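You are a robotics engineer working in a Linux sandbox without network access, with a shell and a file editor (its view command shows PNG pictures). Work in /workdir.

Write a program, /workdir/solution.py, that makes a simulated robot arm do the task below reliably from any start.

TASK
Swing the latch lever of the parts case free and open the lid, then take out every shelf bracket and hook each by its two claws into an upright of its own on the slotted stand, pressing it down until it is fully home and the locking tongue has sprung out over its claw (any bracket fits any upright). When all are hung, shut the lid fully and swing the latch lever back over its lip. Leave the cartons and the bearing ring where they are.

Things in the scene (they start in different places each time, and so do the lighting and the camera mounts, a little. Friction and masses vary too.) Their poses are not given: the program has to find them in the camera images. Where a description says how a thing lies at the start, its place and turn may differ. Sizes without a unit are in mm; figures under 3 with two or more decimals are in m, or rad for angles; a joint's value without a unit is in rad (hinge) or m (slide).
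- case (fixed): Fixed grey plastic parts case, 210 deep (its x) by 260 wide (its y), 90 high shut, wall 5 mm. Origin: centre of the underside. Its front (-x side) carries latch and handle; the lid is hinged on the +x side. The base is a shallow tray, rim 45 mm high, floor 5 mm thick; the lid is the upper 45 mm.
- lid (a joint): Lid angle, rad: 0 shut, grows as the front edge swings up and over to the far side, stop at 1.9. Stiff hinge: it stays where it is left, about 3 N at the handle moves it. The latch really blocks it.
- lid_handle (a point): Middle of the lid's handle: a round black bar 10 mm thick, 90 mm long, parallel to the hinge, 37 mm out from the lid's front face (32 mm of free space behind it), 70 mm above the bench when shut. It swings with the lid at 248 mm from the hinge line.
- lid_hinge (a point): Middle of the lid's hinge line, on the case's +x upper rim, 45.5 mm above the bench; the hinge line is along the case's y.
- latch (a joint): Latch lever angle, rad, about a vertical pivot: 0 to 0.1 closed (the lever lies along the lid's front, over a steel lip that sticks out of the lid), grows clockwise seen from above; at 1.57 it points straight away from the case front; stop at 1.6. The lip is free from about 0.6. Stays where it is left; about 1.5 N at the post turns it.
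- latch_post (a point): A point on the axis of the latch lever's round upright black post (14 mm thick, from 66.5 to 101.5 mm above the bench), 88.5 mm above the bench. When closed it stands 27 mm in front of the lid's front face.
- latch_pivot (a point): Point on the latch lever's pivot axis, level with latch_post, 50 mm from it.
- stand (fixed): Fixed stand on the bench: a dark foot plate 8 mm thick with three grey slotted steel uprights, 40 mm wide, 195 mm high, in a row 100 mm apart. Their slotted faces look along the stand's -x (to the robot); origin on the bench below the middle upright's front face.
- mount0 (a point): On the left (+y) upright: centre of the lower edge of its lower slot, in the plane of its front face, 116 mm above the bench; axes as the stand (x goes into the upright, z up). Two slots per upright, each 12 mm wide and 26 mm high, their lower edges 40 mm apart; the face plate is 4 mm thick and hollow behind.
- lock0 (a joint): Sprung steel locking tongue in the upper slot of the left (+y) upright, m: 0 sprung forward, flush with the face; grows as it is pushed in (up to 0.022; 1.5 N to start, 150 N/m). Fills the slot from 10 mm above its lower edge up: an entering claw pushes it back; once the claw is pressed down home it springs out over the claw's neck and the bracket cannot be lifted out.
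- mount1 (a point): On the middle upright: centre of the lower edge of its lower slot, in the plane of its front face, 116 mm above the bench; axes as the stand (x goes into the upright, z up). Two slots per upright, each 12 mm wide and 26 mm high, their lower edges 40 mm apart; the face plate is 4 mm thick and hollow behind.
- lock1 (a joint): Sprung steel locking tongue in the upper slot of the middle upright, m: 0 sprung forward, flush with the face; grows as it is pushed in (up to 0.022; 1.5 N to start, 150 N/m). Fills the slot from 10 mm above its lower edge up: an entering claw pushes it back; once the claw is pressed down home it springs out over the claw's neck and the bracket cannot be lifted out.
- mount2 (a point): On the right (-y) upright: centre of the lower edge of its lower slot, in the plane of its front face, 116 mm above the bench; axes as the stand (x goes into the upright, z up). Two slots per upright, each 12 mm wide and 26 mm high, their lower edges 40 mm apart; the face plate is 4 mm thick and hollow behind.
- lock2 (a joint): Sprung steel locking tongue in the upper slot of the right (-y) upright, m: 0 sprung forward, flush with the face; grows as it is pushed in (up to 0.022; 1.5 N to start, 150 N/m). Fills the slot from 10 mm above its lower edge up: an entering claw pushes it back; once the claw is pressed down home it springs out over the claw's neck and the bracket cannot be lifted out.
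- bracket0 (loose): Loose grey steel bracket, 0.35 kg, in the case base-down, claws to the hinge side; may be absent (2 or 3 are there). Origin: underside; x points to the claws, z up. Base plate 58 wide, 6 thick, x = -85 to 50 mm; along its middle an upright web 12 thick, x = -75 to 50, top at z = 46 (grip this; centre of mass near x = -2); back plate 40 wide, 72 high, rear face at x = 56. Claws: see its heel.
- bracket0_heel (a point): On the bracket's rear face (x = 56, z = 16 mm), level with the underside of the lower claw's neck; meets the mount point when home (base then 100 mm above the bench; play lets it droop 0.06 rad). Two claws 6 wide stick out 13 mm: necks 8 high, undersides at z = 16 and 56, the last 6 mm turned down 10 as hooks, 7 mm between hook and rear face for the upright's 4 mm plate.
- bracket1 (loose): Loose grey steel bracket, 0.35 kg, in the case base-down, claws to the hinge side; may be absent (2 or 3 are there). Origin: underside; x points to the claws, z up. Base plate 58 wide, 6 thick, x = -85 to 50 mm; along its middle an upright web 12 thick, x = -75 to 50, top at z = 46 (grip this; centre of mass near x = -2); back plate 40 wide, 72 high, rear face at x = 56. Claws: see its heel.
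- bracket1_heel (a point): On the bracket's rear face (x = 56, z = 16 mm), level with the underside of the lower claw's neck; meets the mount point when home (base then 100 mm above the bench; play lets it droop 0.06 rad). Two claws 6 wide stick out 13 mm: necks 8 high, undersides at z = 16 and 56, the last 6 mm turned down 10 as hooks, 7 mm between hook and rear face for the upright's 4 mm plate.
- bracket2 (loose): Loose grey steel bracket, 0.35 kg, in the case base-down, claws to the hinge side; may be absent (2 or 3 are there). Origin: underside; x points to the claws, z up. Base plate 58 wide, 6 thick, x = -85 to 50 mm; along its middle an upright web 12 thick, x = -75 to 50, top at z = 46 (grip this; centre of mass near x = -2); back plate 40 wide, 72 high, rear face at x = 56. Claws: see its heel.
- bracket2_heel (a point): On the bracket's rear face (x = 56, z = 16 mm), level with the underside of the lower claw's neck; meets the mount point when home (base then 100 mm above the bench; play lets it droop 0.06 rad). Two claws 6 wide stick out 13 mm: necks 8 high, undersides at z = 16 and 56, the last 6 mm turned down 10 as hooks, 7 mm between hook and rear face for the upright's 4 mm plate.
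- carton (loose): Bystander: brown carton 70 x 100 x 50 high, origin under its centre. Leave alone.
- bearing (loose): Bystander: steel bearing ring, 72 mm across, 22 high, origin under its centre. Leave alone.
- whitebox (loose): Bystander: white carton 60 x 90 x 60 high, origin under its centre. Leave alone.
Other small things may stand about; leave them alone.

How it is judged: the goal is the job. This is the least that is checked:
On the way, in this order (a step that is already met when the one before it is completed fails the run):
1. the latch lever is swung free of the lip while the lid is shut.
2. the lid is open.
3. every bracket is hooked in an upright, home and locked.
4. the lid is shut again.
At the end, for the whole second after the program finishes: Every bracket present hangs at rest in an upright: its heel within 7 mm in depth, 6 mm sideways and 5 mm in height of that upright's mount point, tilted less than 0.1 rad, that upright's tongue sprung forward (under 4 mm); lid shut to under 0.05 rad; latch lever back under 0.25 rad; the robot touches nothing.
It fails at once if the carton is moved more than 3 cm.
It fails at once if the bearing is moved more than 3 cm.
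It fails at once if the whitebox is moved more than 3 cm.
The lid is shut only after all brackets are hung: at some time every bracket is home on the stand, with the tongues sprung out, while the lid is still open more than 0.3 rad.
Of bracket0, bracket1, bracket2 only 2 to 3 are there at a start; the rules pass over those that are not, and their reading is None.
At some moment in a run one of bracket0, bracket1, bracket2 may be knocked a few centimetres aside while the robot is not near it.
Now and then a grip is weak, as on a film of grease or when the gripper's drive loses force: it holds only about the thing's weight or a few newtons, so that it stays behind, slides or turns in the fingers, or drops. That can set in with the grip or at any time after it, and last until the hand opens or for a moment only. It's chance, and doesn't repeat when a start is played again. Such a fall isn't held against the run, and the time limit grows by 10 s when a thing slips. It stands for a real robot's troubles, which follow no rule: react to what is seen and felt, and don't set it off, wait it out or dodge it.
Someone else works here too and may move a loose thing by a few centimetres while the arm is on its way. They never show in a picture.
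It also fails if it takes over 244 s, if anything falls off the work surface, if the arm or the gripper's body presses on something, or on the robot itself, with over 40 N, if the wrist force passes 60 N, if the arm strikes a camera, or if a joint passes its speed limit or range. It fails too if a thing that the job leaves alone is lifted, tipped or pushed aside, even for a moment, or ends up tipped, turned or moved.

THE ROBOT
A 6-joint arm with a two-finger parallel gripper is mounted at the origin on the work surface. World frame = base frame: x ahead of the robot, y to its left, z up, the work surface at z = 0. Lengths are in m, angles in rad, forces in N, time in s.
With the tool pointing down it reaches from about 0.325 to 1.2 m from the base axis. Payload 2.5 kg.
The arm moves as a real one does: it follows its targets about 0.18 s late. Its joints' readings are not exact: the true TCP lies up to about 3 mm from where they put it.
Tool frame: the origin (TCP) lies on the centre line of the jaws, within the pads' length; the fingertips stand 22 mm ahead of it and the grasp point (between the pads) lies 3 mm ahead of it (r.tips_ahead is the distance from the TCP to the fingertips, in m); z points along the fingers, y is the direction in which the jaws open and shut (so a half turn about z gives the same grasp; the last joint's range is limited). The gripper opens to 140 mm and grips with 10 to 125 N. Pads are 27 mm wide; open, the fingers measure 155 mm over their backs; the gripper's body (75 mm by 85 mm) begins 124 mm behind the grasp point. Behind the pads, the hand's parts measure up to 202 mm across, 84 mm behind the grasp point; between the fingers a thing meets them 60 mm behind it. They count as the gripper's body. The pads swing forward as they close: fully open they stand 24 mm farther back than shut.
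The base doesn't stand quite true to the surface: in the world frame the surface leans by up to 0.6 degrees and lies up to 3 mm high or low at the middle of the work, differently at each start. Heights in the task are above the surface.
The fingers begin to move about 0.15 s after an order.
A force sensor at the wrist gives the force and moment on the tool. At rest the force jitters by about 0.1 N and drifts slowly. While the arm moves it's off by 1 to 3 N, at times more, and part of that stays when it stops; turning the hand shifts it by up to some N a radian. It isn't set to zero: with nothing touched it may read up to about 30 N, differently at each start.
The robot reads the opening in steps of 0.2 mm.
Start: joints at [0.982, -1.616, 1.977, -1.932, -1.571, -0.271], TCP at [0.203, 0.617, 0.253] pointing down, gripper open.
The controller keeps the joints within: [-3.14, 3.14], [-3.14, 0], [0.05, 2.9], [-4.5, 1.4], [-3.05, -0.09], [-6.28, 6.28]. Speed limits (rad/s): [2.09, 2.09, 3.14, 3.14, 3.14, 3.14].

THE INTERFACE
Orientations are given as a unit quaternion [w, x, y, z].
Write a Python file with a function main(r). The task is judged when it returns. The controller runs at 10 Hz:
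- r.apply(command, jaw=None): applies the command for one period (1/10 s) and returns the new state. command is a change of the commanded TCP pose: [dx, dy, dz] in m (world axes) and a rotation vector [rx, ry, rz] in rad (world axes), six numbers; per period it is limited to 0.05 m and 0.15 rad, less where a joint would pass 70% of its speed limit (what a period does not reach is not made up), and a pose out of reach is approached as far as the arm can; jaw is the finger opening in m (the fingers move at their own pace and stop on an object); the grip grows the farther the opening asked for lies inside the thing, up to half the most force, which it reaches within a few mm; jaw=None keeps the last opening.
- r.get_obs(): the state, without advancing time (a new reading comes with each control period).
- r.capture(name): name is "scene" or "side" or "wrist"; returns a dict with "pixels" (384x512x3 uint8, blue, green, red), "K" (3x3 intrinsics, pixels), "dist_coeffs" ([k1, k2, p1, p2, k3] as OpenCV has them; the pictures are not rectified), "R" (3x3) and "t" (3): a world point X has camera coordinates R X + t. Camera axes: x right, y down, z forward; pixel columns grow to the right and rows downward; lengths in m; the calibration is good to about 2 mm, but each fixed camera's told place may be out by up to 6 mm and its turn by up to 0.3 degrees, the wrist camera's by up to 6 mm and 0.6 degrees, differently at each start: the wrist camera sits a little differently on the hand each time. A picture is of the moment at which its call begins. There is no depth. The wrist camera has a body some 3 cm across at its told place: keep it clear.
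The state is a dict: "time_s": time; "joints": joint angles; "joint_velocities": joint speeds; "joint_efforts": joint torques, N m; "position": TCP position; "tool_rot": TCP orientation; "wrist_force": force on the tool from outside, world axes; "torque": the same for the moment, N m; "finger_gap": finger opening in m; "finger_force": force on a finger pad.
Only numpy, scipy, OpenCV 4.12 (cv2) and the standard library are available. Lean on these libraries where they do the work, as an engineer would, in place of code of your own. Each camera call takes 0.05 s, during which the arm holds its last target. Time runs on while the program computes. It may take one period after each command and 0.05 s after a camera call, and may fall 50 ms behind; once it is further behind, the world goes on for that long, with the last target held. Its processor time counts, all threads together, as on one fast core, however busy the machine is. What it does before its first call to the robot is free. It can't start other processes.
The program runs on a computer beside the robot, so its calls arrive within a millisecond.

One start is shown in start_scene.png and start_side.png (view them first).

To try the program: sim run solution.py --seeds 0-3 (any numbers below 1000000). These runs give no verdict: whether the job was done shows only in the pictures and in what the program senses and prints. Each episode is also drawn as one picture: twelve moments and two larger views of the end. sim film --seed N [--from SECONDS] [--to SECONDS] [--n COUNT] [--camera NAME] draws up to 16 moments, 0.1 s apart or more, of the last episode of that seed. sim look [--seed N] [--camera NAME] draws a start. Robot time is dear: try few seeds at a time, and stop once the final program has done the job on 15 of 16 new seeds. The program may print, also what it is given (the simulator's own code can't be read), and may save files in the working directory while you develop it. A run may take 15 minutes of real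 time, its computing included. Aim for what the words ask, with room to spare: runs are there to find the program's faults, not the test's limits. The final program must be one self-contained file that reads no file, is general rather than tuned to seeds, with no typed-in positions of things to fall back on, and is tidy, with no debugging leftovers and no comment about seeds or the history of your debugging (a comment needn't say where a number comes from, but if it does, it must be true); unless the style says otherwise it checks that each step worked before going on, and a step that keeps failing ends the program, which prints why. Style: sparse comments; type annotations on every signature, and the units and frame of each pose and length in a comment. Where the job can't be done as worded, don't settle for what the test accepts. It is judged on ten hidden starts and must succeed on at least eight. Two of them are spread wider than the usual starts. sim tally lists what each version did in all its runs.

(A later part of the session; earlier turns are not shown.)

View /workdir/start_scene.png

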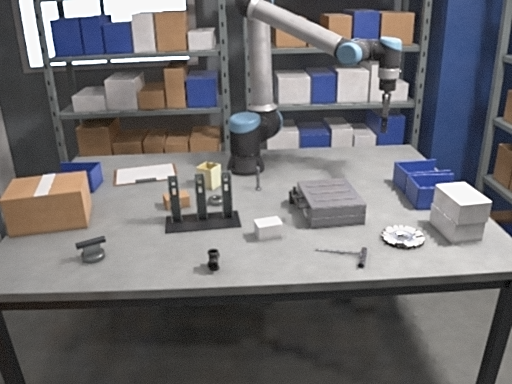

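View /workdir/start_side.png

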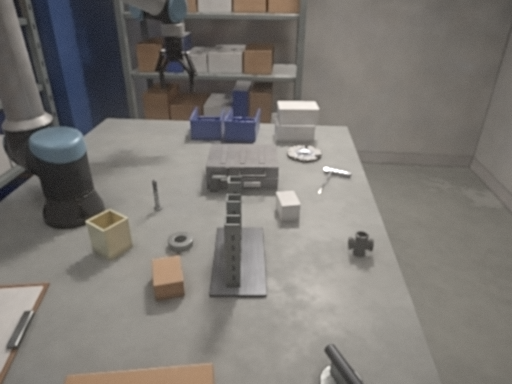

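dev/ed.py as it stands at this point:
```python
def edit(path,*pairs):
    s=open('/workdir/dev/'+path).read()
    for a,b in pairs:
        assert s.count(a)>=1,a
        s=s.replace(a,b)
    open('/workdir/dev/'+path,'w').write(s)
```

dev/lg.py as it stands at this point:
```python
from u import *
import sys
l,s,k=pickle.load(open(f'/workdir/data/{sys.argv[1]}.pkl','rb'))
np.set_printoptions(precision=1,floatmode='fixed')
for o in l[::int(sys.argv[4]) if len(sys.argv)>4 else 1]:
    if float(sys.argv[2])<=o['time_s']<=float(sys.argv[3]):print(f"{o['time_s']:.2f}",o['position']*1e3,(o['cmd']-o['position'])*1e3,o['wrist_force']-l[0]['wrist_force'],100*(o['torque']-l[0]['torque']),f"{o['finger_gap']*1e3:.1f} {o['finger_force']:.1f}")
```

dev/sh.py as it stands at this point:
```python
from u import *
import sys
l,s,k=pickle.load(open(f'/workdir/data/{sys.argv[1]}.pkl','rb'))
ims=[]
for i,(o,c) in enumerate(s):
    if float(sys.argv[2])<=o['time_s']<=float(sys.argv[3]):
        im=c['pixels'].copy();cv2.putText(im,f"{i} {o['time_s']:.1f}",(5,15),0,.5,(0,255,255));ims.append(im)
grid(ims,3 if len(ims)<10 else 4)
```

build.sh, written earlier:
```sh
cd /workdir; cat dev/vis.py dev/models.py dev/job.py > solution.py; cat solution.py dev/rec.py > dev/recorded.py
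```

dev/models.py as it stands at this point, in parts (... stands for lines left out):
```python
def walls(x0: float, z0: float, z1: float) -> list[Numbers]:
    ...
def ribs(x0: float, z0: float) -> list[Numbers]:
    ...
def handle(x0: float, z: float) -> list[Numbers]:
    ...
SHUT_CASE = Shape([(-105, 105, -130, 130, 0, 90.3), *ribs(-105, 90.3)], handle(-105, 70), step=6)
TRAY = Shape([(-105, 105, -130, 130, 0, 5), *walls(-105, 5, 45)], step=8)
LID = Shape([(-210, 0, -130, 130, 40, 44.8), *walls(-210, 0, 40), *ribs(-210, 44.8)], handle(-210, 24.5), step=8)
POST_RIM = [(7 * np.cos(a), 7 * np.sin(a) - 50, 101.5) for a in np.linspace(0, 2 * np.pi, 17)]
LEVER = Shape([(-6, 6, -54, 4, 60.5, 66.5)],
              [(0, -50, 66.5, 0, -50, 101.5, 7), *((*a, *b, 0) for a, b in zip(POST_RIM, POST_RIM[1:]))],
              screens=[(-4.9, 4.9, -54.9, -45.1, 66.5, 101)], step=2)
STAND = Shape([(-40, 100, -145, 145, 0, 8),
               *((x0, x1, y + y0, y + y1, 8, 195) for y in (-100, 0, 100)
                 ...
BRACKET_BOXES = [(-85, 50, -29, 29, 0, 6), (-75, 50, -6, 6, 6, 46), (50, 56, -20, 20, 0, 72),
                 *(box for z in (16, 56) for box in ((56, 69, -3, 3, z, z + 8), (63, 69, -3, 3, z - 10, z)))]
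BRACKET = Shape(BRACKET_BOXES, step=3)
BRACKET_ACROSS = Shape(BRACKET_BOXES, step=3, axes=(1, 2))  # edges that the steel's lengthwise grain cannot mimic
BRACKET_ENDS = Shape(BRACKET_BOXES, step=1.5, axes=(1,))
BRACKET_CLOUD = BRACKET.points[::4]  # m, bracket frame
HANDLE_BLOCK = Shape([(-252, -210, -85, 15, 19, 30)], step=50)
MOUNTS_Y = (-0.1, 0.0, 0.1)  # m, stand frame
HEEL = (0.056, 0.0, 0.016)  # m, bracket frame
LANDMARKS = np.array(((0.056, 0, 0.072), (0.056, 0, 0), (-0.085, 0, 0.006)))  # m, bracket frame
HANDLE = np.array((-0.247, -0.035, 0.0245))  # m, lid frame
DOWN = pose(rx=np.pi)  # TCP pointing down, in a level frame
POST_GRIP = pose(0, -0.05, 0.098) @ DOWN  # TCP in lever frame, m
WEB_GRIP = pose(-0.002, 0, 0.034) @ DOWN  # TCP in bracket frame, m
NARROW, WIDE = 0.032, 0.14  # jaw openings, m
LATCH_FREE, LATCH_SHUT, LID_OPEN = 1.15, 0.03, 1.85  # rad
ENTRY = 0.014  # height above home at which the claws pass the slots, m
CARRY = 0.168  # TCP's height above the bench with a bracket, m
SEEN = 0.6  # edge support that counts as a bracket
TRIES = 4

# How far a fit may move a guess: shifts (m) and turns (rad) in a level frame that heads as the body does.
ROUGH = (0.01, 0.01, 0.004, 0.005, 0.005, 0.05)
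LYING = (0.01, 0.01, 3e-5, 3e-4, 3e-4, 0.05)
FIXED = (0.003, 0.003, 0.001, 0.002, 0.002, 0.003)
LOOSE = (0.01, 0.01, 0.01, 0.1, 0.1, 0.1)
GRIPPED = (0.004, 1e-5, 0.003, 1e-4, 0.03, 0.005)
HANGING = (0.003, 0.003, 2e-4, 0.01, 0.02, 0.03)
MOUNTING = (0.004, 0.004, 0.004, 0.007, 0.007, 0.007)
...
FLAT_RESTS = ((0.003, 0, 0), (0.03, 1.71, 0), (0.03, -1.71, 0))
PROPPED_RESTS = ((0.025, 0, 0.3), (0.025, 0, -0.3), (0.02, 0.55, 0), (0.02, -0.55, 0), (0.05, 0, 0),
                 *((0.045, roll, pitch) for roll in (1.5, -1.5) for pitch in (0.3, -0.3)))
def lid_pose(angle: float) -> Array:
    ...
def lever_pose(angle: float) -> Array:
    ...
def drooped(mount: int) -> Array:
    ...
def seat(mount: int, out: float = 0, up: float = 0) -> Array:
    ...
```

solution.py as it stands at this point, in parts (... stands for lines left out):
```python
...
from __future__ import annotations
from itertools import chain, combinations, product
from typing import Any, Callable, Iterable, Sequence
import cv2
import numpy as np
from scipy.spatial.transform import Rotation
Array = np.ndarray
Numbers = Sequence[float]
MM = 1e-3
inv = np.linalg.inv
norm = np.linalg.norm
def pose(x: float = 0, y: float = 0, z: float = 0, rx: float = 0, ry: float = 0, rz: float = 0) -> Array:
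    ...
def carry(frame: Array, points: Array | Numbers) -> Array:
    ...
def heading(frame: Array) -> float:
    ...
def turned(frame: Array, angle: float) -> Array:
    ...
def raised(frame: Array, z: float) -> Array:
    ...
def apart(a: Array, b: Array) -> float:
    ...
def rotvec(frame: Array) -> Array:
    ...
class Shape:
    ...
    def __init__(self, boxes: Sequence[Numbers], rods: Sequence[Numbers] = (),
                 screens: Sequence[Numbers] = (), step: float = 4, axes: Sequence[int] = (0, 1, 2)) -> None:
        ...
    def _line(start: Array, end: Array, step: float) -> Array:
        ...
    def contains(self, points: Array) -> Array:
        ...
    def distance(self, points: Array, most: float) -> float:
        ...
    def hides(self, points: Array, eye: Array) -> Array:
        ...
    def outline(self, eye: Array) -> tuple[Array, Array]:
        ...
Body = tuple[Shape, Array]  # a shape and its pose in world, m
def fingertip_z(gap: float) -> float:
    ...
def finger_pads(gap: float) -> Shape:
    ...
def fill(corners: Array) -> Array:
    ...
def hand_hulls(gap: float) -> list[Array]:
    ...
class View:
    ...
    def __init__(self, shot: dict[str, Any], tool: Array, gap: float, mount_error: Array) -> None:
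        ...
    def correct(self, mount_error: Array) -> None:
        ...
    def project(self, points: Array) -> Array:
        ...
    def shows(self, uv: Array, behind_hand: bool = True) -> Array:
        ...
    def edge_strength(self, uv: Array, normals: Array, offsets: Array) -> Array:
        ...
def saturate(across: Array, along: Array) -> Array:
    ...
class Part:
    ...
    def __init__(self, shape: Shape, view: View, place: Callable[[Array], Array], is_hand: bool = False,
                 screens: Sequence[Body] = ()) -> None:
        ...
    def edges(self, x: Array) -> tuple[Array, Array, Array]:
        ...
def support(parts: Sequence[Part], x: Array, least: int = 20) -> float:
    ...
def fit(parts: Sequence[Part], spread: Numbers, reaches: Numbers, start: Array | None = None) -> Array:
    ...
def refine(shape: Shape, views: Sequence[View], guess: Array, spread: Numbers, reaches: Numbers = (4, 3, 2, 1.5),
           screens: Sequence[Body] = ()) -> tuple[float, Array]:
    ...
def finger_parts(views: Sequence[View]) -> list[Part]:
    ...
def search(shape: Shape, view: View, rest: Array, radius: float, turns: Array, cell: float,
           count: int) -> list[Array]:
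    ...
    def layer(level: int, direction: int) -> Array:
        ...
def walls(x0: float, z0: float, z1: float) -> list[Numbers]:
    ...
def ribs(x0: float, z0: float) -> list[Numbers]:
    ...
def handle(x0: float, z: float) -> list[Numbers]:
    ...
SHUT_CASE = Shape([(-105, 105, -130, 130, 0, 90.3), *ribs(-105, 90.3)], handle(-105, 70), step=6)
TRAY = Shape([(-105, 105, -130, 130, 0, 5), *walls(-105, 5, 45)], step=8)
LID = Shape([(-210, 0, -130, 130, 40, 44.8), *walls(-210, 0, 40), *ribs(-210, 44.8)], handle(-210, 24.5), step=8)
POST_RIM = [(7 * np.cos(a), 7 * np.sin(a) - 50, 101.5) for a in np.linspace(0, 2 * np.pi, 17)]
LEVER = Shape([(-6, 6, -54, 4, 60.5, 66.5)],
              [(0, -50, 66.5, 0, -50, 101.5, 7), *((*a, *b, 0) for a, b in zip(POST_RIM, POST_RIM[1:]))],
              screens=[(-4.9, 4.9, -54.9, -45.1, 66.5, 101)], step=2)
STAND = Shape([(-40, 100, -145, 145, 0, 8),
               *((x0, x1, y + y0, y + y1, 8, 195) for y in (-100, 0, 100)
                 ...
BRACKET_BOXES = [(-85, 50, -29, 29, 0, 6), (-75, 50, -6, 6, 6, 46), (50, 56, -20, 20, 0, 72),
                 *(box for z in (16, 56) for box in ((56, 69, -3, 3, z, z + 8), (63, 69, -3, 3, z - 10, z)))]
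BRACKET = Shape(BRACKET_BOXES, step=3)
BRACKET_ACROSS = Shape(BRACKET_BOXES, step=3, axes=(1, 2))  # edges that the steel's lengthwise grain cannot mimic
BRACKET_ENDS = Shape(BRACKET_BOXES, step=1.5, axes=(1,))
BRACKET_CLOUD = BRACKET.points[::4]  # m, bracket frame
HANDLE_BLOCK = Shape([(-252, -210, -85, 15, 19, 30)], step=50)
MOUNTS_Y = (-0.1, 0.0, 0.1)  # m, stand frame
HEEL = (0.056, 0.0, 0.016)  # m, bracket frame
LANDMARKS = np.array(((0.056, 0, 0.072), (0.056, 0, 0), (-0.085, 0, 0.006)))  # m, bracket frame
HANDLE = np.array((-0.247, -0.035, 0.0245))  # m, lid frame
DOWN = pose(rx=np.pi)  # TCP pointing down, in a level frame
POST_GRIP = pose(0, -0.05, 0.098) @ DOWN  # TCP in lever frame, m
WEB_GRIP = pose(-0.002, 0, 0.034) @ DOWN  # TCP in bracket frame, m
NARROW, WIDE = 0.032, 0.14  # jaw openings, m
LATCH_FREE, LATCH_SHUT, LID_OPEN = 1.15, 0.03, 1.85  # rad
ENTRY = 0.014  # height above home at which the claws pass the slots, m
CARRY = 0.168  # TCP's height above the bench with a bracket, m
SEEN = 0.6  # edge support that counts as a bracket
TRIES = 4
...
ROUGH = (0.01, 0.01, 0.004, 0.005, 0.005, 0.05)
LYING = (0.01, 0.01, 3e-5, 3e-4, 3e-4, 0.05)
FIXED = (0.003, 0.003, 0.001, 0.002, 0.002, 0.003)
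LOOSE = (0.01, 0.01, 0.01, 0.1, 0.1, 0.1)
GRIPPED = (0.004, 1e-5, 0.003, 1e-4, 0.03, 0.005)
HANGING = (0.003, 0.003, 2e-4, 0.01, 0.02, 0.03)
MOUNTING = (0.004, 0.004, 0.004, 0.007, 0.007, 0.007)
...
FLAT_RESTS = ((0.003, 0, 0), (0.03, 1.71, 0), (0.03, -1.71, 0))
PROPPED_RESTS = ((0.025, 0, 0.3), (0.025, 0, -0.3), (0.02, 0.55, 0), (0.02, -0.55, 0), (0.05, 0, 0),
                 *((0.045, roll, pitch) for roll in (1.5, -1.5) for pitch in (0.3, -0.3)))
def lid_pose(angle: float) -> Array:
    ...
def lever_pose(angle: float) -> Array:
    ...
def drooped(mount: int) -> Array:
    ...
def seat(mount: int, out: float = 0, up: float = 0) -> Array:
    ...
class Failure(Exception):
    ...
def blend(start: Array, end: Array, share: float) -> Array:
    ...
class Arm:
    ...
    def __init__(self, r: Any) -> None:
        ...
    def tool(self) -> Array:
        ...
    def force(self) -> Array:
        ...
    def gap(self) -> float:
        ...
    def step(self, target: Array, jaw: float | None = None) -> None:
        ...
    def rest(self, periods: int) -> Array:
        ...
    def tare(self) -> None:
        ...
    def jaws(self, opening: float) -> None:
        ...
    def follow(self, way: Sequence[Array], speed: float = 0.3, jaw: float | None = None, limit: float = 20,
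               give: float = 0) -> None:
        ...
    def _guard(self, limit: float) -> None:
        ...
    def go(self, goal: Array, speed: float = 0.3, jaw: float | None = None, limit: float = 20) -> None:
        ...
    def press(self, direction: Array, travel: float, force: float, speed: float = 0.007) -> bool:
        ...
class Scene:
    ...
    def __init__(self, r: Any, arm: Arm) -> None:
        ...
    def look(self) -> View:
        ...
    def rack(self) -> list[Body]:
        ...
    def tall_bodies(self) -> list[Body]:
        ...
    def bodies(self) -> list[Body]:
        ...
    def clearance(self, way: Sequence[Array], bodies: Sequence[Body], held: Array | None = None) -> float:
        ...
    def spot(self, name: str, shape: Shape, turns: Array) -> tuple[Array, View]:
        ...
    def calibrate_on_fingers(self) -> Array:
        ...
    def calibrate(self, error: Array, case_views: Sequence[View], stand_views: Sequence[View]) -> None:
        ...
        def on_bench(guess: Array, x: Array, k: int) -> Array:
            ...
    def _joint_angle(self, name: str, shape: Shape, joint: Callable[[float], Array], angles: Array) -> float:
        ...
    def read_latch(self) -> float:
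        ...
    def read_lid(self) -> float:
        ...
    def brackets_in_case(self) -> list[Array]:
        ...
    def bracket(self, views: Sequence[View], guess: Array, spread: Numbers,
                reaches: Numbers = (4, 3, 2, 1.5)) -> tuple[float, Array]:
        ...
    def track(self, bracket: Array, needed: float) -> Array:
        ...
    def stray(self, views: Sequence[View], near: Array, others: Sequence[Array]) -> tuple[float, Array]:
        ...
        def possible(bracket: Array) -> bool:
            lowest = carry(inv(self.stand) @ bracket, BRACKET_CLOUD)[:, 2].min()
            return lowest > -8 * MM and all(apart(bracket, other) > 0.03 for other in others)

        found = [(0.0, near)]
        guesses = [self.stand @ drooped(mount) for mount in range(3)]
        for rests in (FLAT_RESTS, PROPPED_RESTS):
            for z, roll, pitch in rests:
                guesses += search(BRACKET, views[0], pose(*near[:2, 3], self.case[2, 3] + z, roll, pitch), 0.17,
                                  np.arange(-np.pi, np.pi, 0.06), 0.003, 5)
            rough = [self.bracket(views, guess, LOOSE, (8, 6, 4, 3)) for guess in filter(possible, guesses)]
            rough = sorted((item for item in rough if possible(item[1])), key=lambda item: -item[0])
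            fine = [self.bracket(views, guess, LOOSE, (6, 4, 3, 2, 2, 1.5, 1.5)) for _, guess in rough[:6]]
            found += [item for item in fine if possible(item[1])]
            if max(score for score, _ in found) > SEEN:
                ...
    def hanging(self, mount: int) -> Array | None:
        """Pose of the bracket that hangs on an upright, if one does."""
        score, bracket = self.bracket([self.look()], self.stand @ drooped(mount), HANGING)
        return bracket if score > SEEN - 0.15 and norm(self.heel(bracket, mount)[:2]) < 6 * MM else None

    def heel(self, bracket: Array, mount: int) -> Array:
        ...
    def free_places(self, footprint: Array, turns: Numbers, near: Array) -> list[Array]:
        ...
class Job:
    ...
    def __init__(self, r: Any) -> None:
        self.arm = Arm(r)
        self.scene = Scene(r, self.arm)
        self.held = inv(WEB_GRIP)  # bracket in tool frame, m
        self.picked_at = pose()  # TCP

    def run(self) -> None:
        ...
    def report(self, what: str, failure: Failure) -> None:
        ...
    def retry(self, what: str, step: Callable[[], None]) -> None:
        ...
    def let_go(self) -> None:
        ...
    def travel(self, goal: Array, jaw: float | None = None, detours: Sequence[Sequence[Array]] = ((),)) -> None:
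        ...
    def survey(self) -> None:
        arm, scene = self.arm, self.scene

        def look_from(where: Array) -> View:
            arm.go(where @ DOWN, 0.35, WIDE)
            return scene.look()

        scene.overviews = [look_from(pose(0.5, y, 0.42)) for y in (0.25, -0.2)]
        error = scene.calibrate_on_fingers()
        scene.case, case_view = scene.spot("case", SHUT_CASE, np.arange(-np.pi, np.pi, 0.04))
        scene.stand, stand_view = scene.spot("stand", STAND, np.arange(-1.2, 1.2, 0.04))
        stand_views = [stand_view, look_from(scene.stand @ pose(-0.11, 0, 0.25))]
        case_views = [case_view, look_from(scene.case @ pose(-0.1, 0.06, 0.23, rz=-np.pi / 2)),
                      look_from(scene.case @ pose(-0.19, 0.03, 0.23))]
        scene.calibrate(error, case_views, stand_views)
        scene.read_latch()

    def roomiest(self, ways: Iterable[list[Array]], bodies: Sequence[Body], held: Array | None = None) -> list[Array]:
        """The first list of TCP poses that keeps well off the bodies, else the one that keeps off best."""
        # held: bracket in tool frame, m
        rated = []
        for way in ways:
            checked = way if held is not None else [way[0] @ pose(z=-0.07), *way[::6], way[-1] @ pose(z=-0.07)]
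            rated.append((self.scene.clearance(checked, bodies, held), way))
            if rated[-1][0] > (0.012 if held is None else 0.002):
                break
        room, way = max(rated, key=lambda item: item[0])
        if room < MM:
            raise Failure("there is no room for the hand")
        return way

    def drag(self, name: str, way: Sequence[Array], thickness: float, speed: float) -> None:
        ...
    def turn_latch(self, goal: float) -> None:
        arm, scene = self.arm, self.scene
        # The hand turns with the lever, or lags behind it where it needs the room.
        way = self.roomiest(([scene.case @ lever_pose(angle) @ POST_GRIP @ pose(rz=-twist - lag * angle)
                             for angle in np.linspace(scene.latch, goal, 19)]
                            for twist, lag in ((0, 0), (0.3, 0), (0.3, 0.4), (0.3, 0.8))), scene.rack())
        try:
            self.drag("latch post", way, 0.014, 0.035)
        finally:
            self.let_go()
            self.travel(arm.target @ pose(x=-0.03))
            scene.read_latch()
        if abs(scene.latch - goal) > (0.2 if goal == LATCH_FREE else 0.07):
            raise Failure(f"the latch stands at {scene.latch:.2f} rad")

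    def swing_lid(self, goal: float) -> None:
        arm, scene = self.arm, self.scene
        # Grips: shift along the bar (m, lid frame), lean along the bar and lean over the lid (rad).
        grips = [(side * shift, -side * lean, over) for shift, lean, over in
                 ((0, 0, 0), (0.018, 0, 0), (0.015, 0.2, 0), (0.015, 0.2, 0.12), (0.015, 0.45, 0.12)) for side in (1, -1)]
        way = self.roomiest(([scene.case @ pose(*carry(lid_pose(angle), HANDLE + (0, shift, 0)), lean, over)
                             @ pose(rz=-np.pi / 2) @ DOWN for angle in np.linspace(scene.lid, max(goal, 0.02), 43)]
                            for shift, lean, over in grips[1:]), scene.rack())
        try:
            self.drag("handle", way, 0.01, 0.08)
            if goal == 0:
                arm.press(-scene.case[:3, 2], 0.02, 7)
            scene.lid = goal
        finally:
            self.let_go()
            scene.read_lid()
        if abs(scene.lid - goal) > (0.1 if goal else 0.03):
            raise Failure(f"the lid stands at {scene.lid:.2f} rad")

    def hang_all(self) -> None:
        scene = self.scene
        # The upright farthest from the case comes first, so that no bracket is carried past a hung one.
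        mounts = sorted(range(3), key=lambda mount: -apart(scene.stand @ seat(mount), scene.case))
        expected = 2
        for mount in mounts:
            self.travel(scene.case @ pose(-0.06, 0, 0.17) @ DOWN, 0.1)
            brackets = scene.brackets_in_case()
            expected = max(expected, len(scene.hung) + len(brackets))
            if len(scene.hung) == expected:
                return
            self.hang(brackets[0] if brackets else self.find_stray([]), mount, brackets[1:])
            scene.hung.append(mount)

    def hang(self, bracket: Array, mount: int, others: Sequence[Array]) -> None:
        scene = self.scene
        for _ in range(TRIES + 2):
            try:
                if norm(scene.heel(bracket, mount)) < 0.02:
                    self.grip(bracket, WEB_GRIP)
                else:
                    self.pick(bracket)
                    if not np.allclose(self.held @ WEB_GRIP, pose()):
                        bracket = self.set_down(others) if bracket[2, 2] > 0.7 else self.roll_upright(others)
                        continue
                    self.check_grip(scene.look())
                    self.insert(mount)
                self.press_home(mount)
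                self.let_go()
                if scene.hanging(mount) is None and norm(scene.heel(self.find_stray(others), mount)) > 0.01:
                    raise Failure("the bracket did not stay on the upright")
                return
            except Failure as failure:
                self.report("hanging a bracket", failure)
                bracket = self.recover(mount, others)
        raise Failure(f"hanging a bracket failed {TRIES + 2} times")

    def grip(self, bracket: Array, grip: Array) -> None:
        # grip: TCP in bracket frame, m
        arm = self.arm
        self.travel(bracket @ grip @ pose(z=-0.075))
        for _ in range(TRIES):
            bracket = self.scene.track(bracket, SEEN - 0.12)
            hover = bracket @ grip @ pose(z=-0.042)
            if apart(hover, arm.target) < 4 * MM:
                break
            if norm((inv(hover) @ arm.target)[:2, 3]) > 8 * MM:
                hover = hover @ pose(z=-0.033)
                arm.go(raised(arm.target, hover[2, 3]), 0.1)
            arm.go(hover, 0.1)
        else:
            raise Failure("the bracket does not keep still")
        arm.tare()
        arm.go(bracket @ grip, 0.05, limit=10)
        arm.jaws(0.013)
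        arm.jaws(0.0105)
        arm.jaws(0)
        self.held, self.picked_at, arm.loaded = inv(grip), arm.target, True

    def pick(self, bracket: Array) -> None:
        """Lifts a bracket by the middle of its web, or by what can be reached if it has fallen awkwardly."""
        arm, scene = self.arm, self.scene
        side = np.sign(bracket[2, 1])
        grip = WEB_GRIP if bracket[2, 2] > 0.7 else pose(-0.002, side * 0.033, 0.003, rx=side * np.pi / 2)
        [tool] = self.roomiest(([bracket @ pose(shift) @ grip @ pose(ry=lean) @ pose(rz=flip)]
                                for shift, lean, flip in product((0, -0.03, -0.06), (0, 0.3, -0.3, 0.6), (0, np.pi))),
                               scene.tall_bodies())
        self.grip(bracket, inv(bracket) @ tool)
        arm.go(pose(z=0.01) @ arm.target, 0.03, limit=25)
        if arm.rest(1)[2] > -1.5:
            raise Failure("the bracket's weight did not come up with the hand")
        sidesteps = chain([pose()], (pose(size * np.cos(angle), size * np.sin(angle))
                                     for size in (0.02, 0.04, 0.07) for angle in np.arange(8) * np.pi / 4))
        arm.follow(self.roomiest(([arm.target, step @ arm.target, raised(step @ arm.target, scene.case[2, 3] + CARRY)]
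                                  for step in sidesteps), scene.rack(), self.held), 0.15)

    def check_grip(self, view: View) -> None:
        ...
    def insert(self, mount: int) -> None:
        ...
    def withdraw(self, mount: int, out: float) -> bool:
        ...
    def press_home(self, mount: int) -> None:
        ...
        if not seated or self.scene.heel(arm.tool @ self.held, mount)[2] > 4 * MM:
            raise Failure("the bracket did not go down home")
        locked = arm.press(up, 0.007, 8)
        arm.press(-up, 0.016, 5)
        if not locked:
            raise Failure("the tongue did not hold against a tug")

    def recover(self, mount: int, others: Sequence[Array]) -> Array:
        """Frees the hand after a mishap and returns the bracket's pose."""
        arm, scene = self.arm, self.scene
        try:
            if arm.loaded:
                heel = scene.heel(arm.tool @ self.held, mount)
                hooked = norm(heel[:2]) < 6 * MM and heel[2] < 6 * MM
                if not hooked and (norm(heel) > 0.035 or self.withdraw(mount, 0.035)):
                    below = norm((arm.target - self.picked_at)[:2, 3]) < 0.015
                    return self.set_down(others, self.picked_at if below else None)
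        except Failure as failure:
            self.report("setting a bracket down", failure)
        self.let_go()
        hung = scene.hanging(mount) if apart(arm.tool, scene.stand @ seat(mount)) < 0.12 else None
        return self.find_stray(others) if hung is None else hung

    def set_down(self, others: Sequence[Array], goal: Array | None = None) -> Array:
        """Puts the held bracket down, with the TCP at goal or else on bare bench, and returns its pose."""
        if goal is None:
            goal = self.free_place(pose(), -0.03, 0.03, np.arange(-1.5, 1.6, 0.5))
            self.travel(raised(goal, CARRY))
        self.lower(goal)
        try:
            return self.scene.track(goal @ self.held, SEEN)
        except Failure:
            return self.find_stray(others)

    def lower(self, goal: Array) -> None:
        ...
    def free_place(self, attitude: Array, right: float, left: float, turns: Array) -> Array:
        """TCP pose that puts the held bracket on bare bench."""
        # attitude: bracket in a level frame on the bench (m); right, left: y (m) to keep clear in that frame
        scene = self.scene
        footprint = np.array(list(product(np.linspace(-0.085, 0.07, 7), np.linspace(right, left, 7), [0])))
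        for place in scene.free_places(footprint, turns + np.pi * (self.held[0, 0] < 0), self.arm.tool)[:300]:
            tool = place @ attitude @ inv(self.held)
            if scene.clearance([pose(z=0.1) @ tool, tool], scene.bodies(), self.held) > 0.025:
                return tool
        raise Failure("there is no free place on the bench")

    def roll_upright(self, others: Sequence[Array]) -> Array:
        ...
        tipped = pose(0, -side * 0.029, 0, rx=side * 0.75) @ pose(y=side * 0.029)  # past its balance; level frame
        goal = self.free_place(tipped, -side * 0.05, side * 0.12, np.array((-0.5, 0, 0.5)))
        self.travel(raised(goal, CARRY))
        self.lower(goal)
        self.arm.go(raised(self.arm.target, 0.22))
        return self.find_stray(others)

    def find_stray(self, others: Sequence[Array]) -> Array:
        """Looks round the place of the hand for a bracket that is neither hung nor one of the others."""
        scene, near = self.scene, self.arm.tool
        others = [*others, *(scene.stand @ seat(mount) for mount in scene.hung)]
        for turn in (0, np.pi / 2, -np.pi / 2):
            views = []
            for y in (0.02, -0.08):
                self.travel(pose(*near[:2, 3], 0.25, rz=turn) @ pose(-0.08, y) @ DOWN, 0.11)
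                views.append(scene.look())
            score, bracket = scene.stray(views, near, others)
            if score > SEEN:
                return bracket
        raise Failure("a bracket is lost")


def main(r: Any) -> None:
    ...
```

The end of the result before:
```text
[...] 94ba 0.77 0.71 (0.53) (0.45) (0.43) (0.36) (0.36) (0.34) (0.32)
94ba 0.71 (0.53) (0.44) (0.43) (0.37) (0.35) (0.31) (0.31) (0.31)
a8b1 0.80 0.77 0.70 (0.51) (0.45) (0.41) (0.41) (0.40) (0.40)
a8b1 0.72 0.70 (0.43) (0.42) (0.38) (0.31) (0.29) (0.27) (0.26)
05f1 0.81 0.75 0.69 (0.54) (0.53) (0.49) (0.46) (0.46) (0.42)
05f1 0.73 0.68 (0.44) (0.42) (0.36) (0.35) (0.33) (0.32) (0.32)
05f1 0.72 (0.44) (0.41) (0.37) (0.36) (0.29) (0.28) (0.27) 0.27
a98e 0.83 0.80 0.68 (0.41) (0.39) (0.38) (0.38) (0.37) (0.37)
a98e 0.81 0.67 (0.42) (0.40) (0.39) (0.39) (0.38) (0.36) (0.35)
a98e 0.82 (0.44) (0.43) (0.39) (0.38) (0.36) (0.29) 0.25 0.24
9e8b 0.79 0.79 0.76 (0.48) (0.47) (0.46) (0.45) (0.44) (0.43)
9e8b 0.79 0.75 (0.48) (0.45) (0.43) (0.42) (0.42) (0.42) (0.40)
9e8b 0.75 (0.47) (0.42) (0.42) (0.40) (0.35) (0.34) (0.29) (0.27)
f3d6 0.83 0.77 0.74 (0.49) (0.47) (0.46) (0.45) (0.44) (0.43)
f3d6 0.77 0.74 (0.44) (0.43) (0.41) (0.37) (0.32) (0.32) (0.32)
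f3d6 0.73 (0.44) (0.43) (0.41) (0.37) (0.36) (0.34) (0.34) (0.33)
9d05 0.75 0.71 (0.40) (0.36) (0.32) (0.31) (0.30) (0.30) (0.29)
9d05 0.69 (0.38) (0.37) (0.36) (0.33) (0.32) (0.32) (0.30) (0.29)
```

```bash
cd /workdir/dev; python3 - <<'E'
from ed import edit
s=open('job.py').read()
def between(a,b): i=s.index(a); return s[i:s.index(b,i)]
edit('models.py',("SEEN = 0.6  # edge support that counts as a bracket","SEEN, SURE = 0.47, 0.63  # edge support that shows a bracket where one is expected, and anywhere else"))
edit('job.py',
("score for score, _ in found) > SEEN","score for score, _ in found) > SURE"),("SEEN - 0.15","SEEN"),("SEEN - 0.12","SEEN"),("self.held, SEEN)","self.held, (SEEN + SURE) / 2)"),
("side * 0.033, 0.003","side * 0.037, 0.003"),("pose(0.5, y, 0.42)","pose(0.54, y, 0.44)"),
(between("    def roomiest(","    def drag("),'''    def roomiest(self, ways: Iterable[list[Array]], bodies: Sequence[Body], enough: float,
                 held: Array | None = None) -> list[Array]:
        """The first list of TCP poses that keeps enough (m) off the bodies, else the one that keeps off best."""
        # held: bracket in tool frame, m
        rated = []
        for way in ways:
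            checked = way if held is not None else [way[0] @ pose(z=-0.07), *way[::6], way[-1] @ pose(z=-0.07)]
            rated.append((self.scene.clearance(checked, bodies, held), way))
            if rated[-1][0] > enough:
                break
        room, way = max(rated, key=lambda item: item[0])
        if room < MM:
            raise Failure("there is no room for the hand")
        return way

'''),
("(0.3, 0.8))), scene.rack())","(0.3, 0.8))), scene.rack(), 0.012)"),("grips[1:]), scene.rack())","grips[1:]), scene.rack(), 0.012)"),
("scene.tall_bodies())\n        self.grip","scene.tall_bodies(), 0.004)\n        self.grip"),("scene.rack(), self.held), 0.15)","scene.rack(), 0.003, self.held), 0.15)"),
("            if scene.clearance([pose(z=0.1) @ tool, tool], scene.bodies(), self.held) > 0.025:\n",
 "            regrip = place @ pose(y=(left + right) / 2) @ WEB_GRIP\n            if min(scene.clearance([pose(z=0.1) @ end, end], scene.bodies()) for end in (tool, regrip)) > 0.03:\n"),
("self.picked_at = pose()  # TCP","self.picked_at: Array | None = None  # TCP"),
("        self.travel(bracket @ grip @ pose(z=-0.075))","        self.picked_at = None\n        self.travel(bracket @ grip @ pose(z=-0.075))"),
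("self.recover(mount, others)","self.recover(bracket, mount, others)"),("def recover(self, mount","def recover(self, bracket: Array, mount"),
("        return self.find_stray(others) if hung is None else hung","        return self.find_stray(others, bracket if self.picked_at is None else arm.tool) if hung is None else hung"),
("scene.heel(self.find_stray(others), mount)","scene.heel(self.find_stray(others, self.arm.tool), mount)"),
("self.find_stray([])","self.find_stray([], scene.case)"),("return self.find_stray(others)\n","return self.find_stray(others, goal @ self.held)\n"),
(between("    def find_stray(","def main("),'''    def find_stray(self, others: Sequence[Array], near: Array) -> Array:
        """Looks round near for a bracket that is neither hung nor one of the others."""
        scene = self.scene

        def look_from(turn: float, y: float) -> View:
            # y: m, sideways from near
            self.travel(pose(*near[:2, 3], 0.25, rz=turn) @ pose(-0.07, y) @ DOWN, 0.11)
            return scene.look()

        views = [look_from(0, 0.02), look_from(0, -0.08)]
        for turn, needed in ((1.3, SURE - 0.03), (-1.3, (SEEN + SURE) / 2)):
            views.append(look_from(turn, 0))
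            score, bracket = scene.stray(views, near, [*others, *(scene.stand @ seat(mount) for mount in scene.hung)])
            if score > needed:
                return bracket
            views.reverse()
        raise Failure("a bracket is lost")


'''))
E
cd ..; sh dev/build.sh; cat dev/recorded.py dev/inj1.py > dev/drops.py; sim run dev/drops.py --seeds 3;  sim run dev/recorded.py --seeds 9-11
```

```text
seed 3: stopped at 179.24 s: the force at the wrist passed 60 N (179.24 s, 27.38 s of it while the program computed)
  peaks (forces smoothed over 0.04 s; joint_speed as a share of its limit): {'wrist_N': 60.98, 'joint_speed': 0.68}; upsets: ['bracket2 knocked at 29.9 s']
  printed:
    /workdir/dev/drops.py:312: RuntimeWarning: invalid value encountered in divide
      total /= len(samples)
    rec 9d05
    At 41 s, hanging a bracket: the bracket's weight did not come up with the hand.
    inject 53.1417
    At 54 s, hanging a bracket: the bracket is no longer between the fingers.
    At 104 s, hanging a bracket: the bracket has slipped in the fingers.
    inject 124.5083
    At 125 s, hanging a bracket: the bracket is no longer between the fingers.
seed 3 drawn, picture: /workdir/pics/film_12_3.png
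1 run
seed 9: ran (115.23 s, 3.53 s of it while the program computed)
  peaks (forces smoothed over 0.04 s; joint_speed as a share of its limit): {'wrist_N': 21.05, 'joint_speed': 0.45}; upsets: ['bracket2 knocked at 35.2 s']
  printed:
    rec 2bea
    Done: 2 brackets hung and locked, lid at -0.014 rad, latch at 0.049 rad.
seed 10: ran (112.31 s, 3.61 s of it while the program computed)
  peaks (forces smoothed over 0.04 s; joint_speed as a share of its limit): {'wrist_N': 20.78, 'joint_speed': 0.44}; upsets: ['bracket0 knocked at 17.3 s']
  printed:
    rec cefb
    Done: 2 brackets hung and locked, lid at -0.003 rad, latch at 0.045 rad.
seed 11: ran (128.93 s, 5.38 s of it while the program computed)
  peaks (forces smoothed over 0.04 s; joint_speed as a share of its limit): {'wrist_N': 26.07, 'joint_speed': 0.43}; upsets: ['bracket2 knocked at 20.9 s']
  printed:
    rec 86ed
    At 42 s, hanging a bracket: the bracket is no longer between the fingers.
    Done: 2 brackets hung and locked, lid at 0.001 rad, latch at 0.055 rad.
seed 9 drawn, picture: /workdir/pics/film_15_9.png
seed 10 drawn, picture: /workdir/pics/film_15_10.png
seed 11 drawn, picture: /workdir/pics/film_15_11.png
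3 run
```

```bash
cd /workdir; python3 dev/lg.py 9d05 39.9 42 2; awk '$1>124' data/9d05.txt | grep -v 'bracket 0.[0-4]' | cut -c1-110; python3 dev/lg.py 9d05 177.5 180; echo; python3 dev/lg.py 86ed 40.3 42.4; python3 dev/sh.py 9d05 125 180; sim film --seed 3 --from 174 --to 179.2 --n 6 --camera side
```

View /workdir/m.png

View /workdir/pics/film_12_3.png

```text
39.93 [641.9 191.0  38.1] [0.1 0.0 2.6] [ 0.7 -0.5 -1.0] [ -9.8 -15.9  -0.2] 11.6 11.1
40.13 [641.8 191.0  41.5] [0.1 0.0 3.6] [ 0.3 -0.9 -1.1] [-8.0 -1.8  1.4] 11.6 10.1
40.33 [641.8 191.0  45.1] [0.1 0.0 1.9] [ 0.2 -0.4 -1.1] [-7.1 11.6  0.3] 11.6 10.4
40.53 [641.8 191.1  46.7] [ 0.1 -0.0  0.3] [ 0.3 -0.6 -1.0] [-8.0 -1.2  0.3] 11.5 11.2
40.73 [641.8 191.0  46.9] [0.1 0.0 0.1] [ 0.4 -0.6 -1.1] [-8.2 -2.8  0.3] 11.5 11.2
40.93 [641.8 191.1  46.9] [ 0.1 -0.0  0.1] [ 0.4 -0.5 -1.1] [-8.0 -3.7 -0.2] 11.5 11.2
41.13 [641.8 191.0  47.0] [0.1 0.0 0.1] [ 0.4 -0.5 -1.1] [-7.7 -4.8  0.5] 11.5 11.2
41.33 [641.8 191.0  46.9] [ 0.1  0.0 -0.6] [-0.5 -0.7  0.9] [-11.5  28.5   0.0] 11.5 11.4
41.53 [641.9 191.1  46.1] [ 0.0 -0.0 -1.2] [-0.6 -0.2  1.2] [-4.8 27.4 -1.2] 11.5 11.7
41.73 [641.9 191.1  44.8] [ 0.0 -0.0 -1.3] [-0.5 -0.6  1.1] [-3.9 25.1 -0.3] 11.5 12.1
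41.93 [641.9 191.1  43.4] [-0.0 -0.0 -1.3] [-0.4 -0.6  1.7] [-5.1 22.8 -0.9] 11.5 12.5
126.6 33 hanging None
132.8 36 bracket 0.5 [ 0.5339 -0.2204  0.03  ] [ 1.5859 -0.0159 -2.1971]
132.8 36 bracket 0.7 [ 0.4783 -0.2977  0.0908] [ 0.02   -0.0728 -0.1419]
132.8 36 bracket 0.53 [ 0.4647 -0.2276  0.0346] [ 1.4613  0.334  -0.7495]
132.8 36 bracket 0.55 [ 0.4625 -0.2297  0.0388] [ 1.4364 -0.2372 -0.7254]
132.8 36 bracket 0.56 [ 0.4623 -0.2297  0.038 ] [ 1.4351 -0.2323 -0.7262]
132.8 36 bracket 0.54 [ 0.4626 -0.2292  0.0382] [ 1.4467  0.3535 -0.7976]
144.0 37 bracket 0.61 [ 0.4681 -0.2211  0.0308] [ 1.833  -0.0865 -0.7462]
144.0 37 bracket 0.6 [ 0.4681 -0.221   0.0314] [ 1.8342 -0.0931 -0.7465]
144.0 37 bracket 0.55 [ 0.4788 -0.2985  0.0895] [ 0.0065 -0.1541 -0.1326]
144.0 37 bracket 0.56 [ 0.4636 -0.232   0.0308] [ 1.4437 -0.0437 -0.7486]
144.0 37 bracket 0.59 [ 0.4605 -0.2277  0.0333] [ 1.463  -0.2639 -0.7291]
144.0 37 bracket 0.59 [ 0.4645 -0.2318  0.0306] [ 1.4707 -0.0486 -0.7487]
144.0 37 roomiest [ 0.4478 -0.0754 -0.8909] 0.009183752594182824
153.6 38 bracket 0.58 [ 0.47   -0.2227  0.0314] [ 1.8342 -0.0931 -0.7572]
153.6 38 bracket 0.58 [ 0.47   -0.2227  0.0314] [ 1.8342 -0.0931 -0.757 ]
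153.6 38 track [ 2.5783 -0.2439  0.0211]
155.0 39 bracket 0.53 [ 0.4701 -0.2231  0.0314] [ 1.8342 -0.0931 -0.7574]
155.0 39 bracket 0.53 [ 0.4701 -0.2231  0.0314] [ 1.8342 -0.0931 -0.7574]
155.0 39 track [0.3054 0.0295 0.2201]
159.3 39 roomiest [ 0.447  -0.0803 -0.8909] 0.01577289592742365
172.5 39 press [ 0.  0. -1.] True [-49.4955 558.5283 -80.8636] [ 0.9555 -0.3878  4.3368]
177.62 [469.7 482.1 250.2] [0.1 0.1 6.7] [ 0.9 -0.6 -0.3] [-7.9 -7.7  2.7] 109.9 0.0
177.72 [469.7 482.0 253.6] [ 0.1  0.1 17.2] [ 1.1 -1.2 -1.4] [-7.8 -8.1  2.3] 100.1 0.0
177.82 [469.7 482.0 262.6] [ 0.1  0.1 28.9] [ 1.1 -1.0 -2.2] [-7.3 -7.5  2.9] 75.2 0.0
177.93 [469.8 482.1 278.3] [ 0.0  0.0 40.9] [ 1.2 -1.7 -1.2] [-7.8 -7.1  2.6] 50.1 0.0
178.03 [470.0 482.2 300.5] [-0.2 -0.1 46.4] [ 1.2 -1.0 -0.3] [-8.4 -7.3  2.8] 32.2 0.0
178.12 [470.3 482.4 326.6] [-0.4 -0.3 48.1] [ 0.8 -1.6  0.6] [-7.5 -7.7  2.6] 32.0 0.0
178.22 [470.5 481.5 353.1] [ -0.7 -21.7  26.9] [2.3 0.7 3.2] [24.3 -9.0  2.8] 32.0 0.0
178.32 [470.6 470.7 370.4] [ -0.8 -38.6   9.6] [1.5 1.0 0.2] [18.5 -7.6  2.5] 32.0 0.0
178.43 [470.5 449.7 377.2] [ -0.7 -45.3   2.8] [ 1.5 -0.3  0.7] [ 3.1 -7.2  2.7] 32.0 0.0
178.53 [470.5 424.4 379.2] [ -0.7 -42.3  -4.6] [ 1.8 -1.1  0.7] [-11.7  -7.6   3.0] 32.0 0.0
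178.62 [470.6 400.9 376.7] [ -0.8 -18.8 -29.7] [ 0.4 -4.0  3.0] [-43.1  -7.4   3.4] 32.0 0.0
178.72 [470.7 388.6 362.2] [ -0.9  -6.5 -42.9] [ 0.9 -2.3  2.5] [-27.3  -7.0   2.7] 32.0 0.0
178.82 [470.6 384.3 338.5] [ -0.8  -2.2 -46.9] [ 0.2 -0.9  1.1] [-14.9  -7.1   2.9] 32.0 0.0
178.93 [470.5 382.9 312.1] [ -0.7  -0.8 -41.4] [ 0.4 -1.1  0.7] [-9.6 -7.9  3.0] 32.0 0.0
179.03 [470.2 382.4 288.1] [ -0.4  -0.3 -31.2] [ 0.9 -1.6 -0.3] [-8.1 -7.6  2.3] 32.0 0.0
179.12 [469.9 382.2 269.7] [ -0.1  -0.1 -19.7] [ 0.4 -0.7 -0.1] [-7.9 -8.1  3.7] 32.0 0.0
179.22 [470.5 383.7 259.9] [-0.7 -1.6 -9.9] [-32.5  24.4  66.1] [ 766.5 1192.2  -55.3] 31.9 35.0

40.30 [562.6 206.4  34.8] [-0.0  0.0  0.0] [ 0.7 -0.5  0.4] [-8.0 -5.5 -0.2] 13.1 0.0
40.40 [562.6 206.4  34.8] [0.0 0.0 0.0] [ 0.7 -0.6  0.5] [-8.9 -5.4 -0.1] 13.1 0.0
40.50 [562.7 206.4  34.9] [-0.1  0.0 -0.1] [ 0.3 -0.4  0.6] [-5.8 16.9  0.1] 11.3 21.6
40.60 [562.7 206.4  34.9] [-0.1  0.0 -0.1] [ 0.5 -0.4  1.7] [-6.0  1.5  0.1] 11.3 21.9
40.70 [562.7 206.4  34.9] [-0.1  0.0 -0.1] [ 0.6 -0.5  1.6] [-5.0  0.9 -0.8] 11.3 21.9
40.80 [562.7 206.4  34.9] [-0.1  0.0 -0.1] [ 0.5 -0.5  1.6] [-4.9  1.4 -1.6] 11.1 30.5
40.90 [562.6 206.4  34.9] [-0.1  0.0 -0.0] [ 1.2 -0.4  0.2] [ -3.1 -19.2  -0.5] 11.3 21.4
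41.00 [562.6 206.4  34.9] [-0.0  0.0  0.6] [ 1.1 -0.4 -0.5] [ -5.0 -18.6  -0.5] 11.5 18.5
41.10 [562.5 206.4  35.1] [0.1 0.0 1.6] [ 1.1 -0.5 -1.1] [ -9.8 -13.4  -0.3] 11.5 18.3
41.20 [562.4 206.4  35.9] [0.1 0.0 2.7] [ 0.8 -0.5 -1.1] [-8.6 -4.6 -0.5] 11.5 17.9
41.30 [562.4 206.4  37.3] [0.2 0.0 3.8] [ 0.6 -0.7 -1.1] [-8.0 -3.2 -0.8] 11.5 17.2
41.40 [562.4 206.4  39.3] [0.2 0.0 3.7] [ 0.4 -0.6 -1.1] [-4.6  8.4 -0.6] 11.5 16.4
41.50 [562.4 206.4  41.3] [0.2 0.0 2.9] [ 0.4 -0.3 -0.7] [-4.9  8.2 -0.5] 11.5 15.5
41.60 [562.5 206.4  42.9] [0.1 0.0 1.9] [ 0.6 -0.6 -0.8] [-4.8  8.1 -1.2] 11.5 14.9
41.70 [562.4 206.4  44.0] [0.2 0.0 0.9] [ 0.3 -0.6 -1.0] [-4.1  5.9 -1.0] 11.3 17.9
41.80 [562.5 206.4  44.5] [0.1 0.0 0.3] [ 0.7 -0.6 -1.2] [-6.5 -7.0 -0.8] 11.3 17.9
41.90 [562.5 206.4  44.7] [0.1 0.0 0.2] [ 0.8 -0.6 -1.2] [-7.2 -8.0 -0.1] 11.3 17.9
42.00 [562.4 206.4  44.9] [0.1 0.0 3.7] [ 1.0 -0.4 -1.6] [ -9.4 -15.3  -0.9] 11.3 17.9
42.10 [562.4 206.4  46.7] [0.2 0.0 9.3] [ 1.2 -0.3 -1.7] [-11.0 -14.8   0.2] 11.3 17.9
42.20 [562.3 206.4  51.6] [ 0.2  0.0 15.6] [ 0.9 -0.7 -2.1] [ -9.8 -10.2  -0.5] 11.1 17.9
42.30 [562.3 206.4  60.0] [ 0.3  0.0 22.1] [ 0.2 -0.7 -1.9] [-4.3  6.9 -0.3] 10.9 17.9
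42.40 [562.4 206.4  71.9] [ 0.2  0.0 25.0] [ 1.2 -0.3 -0.0] [-1.8 -4.3 -1.1] 6.8 0.0
picture: /workdir/pics/part_0_3.png
```

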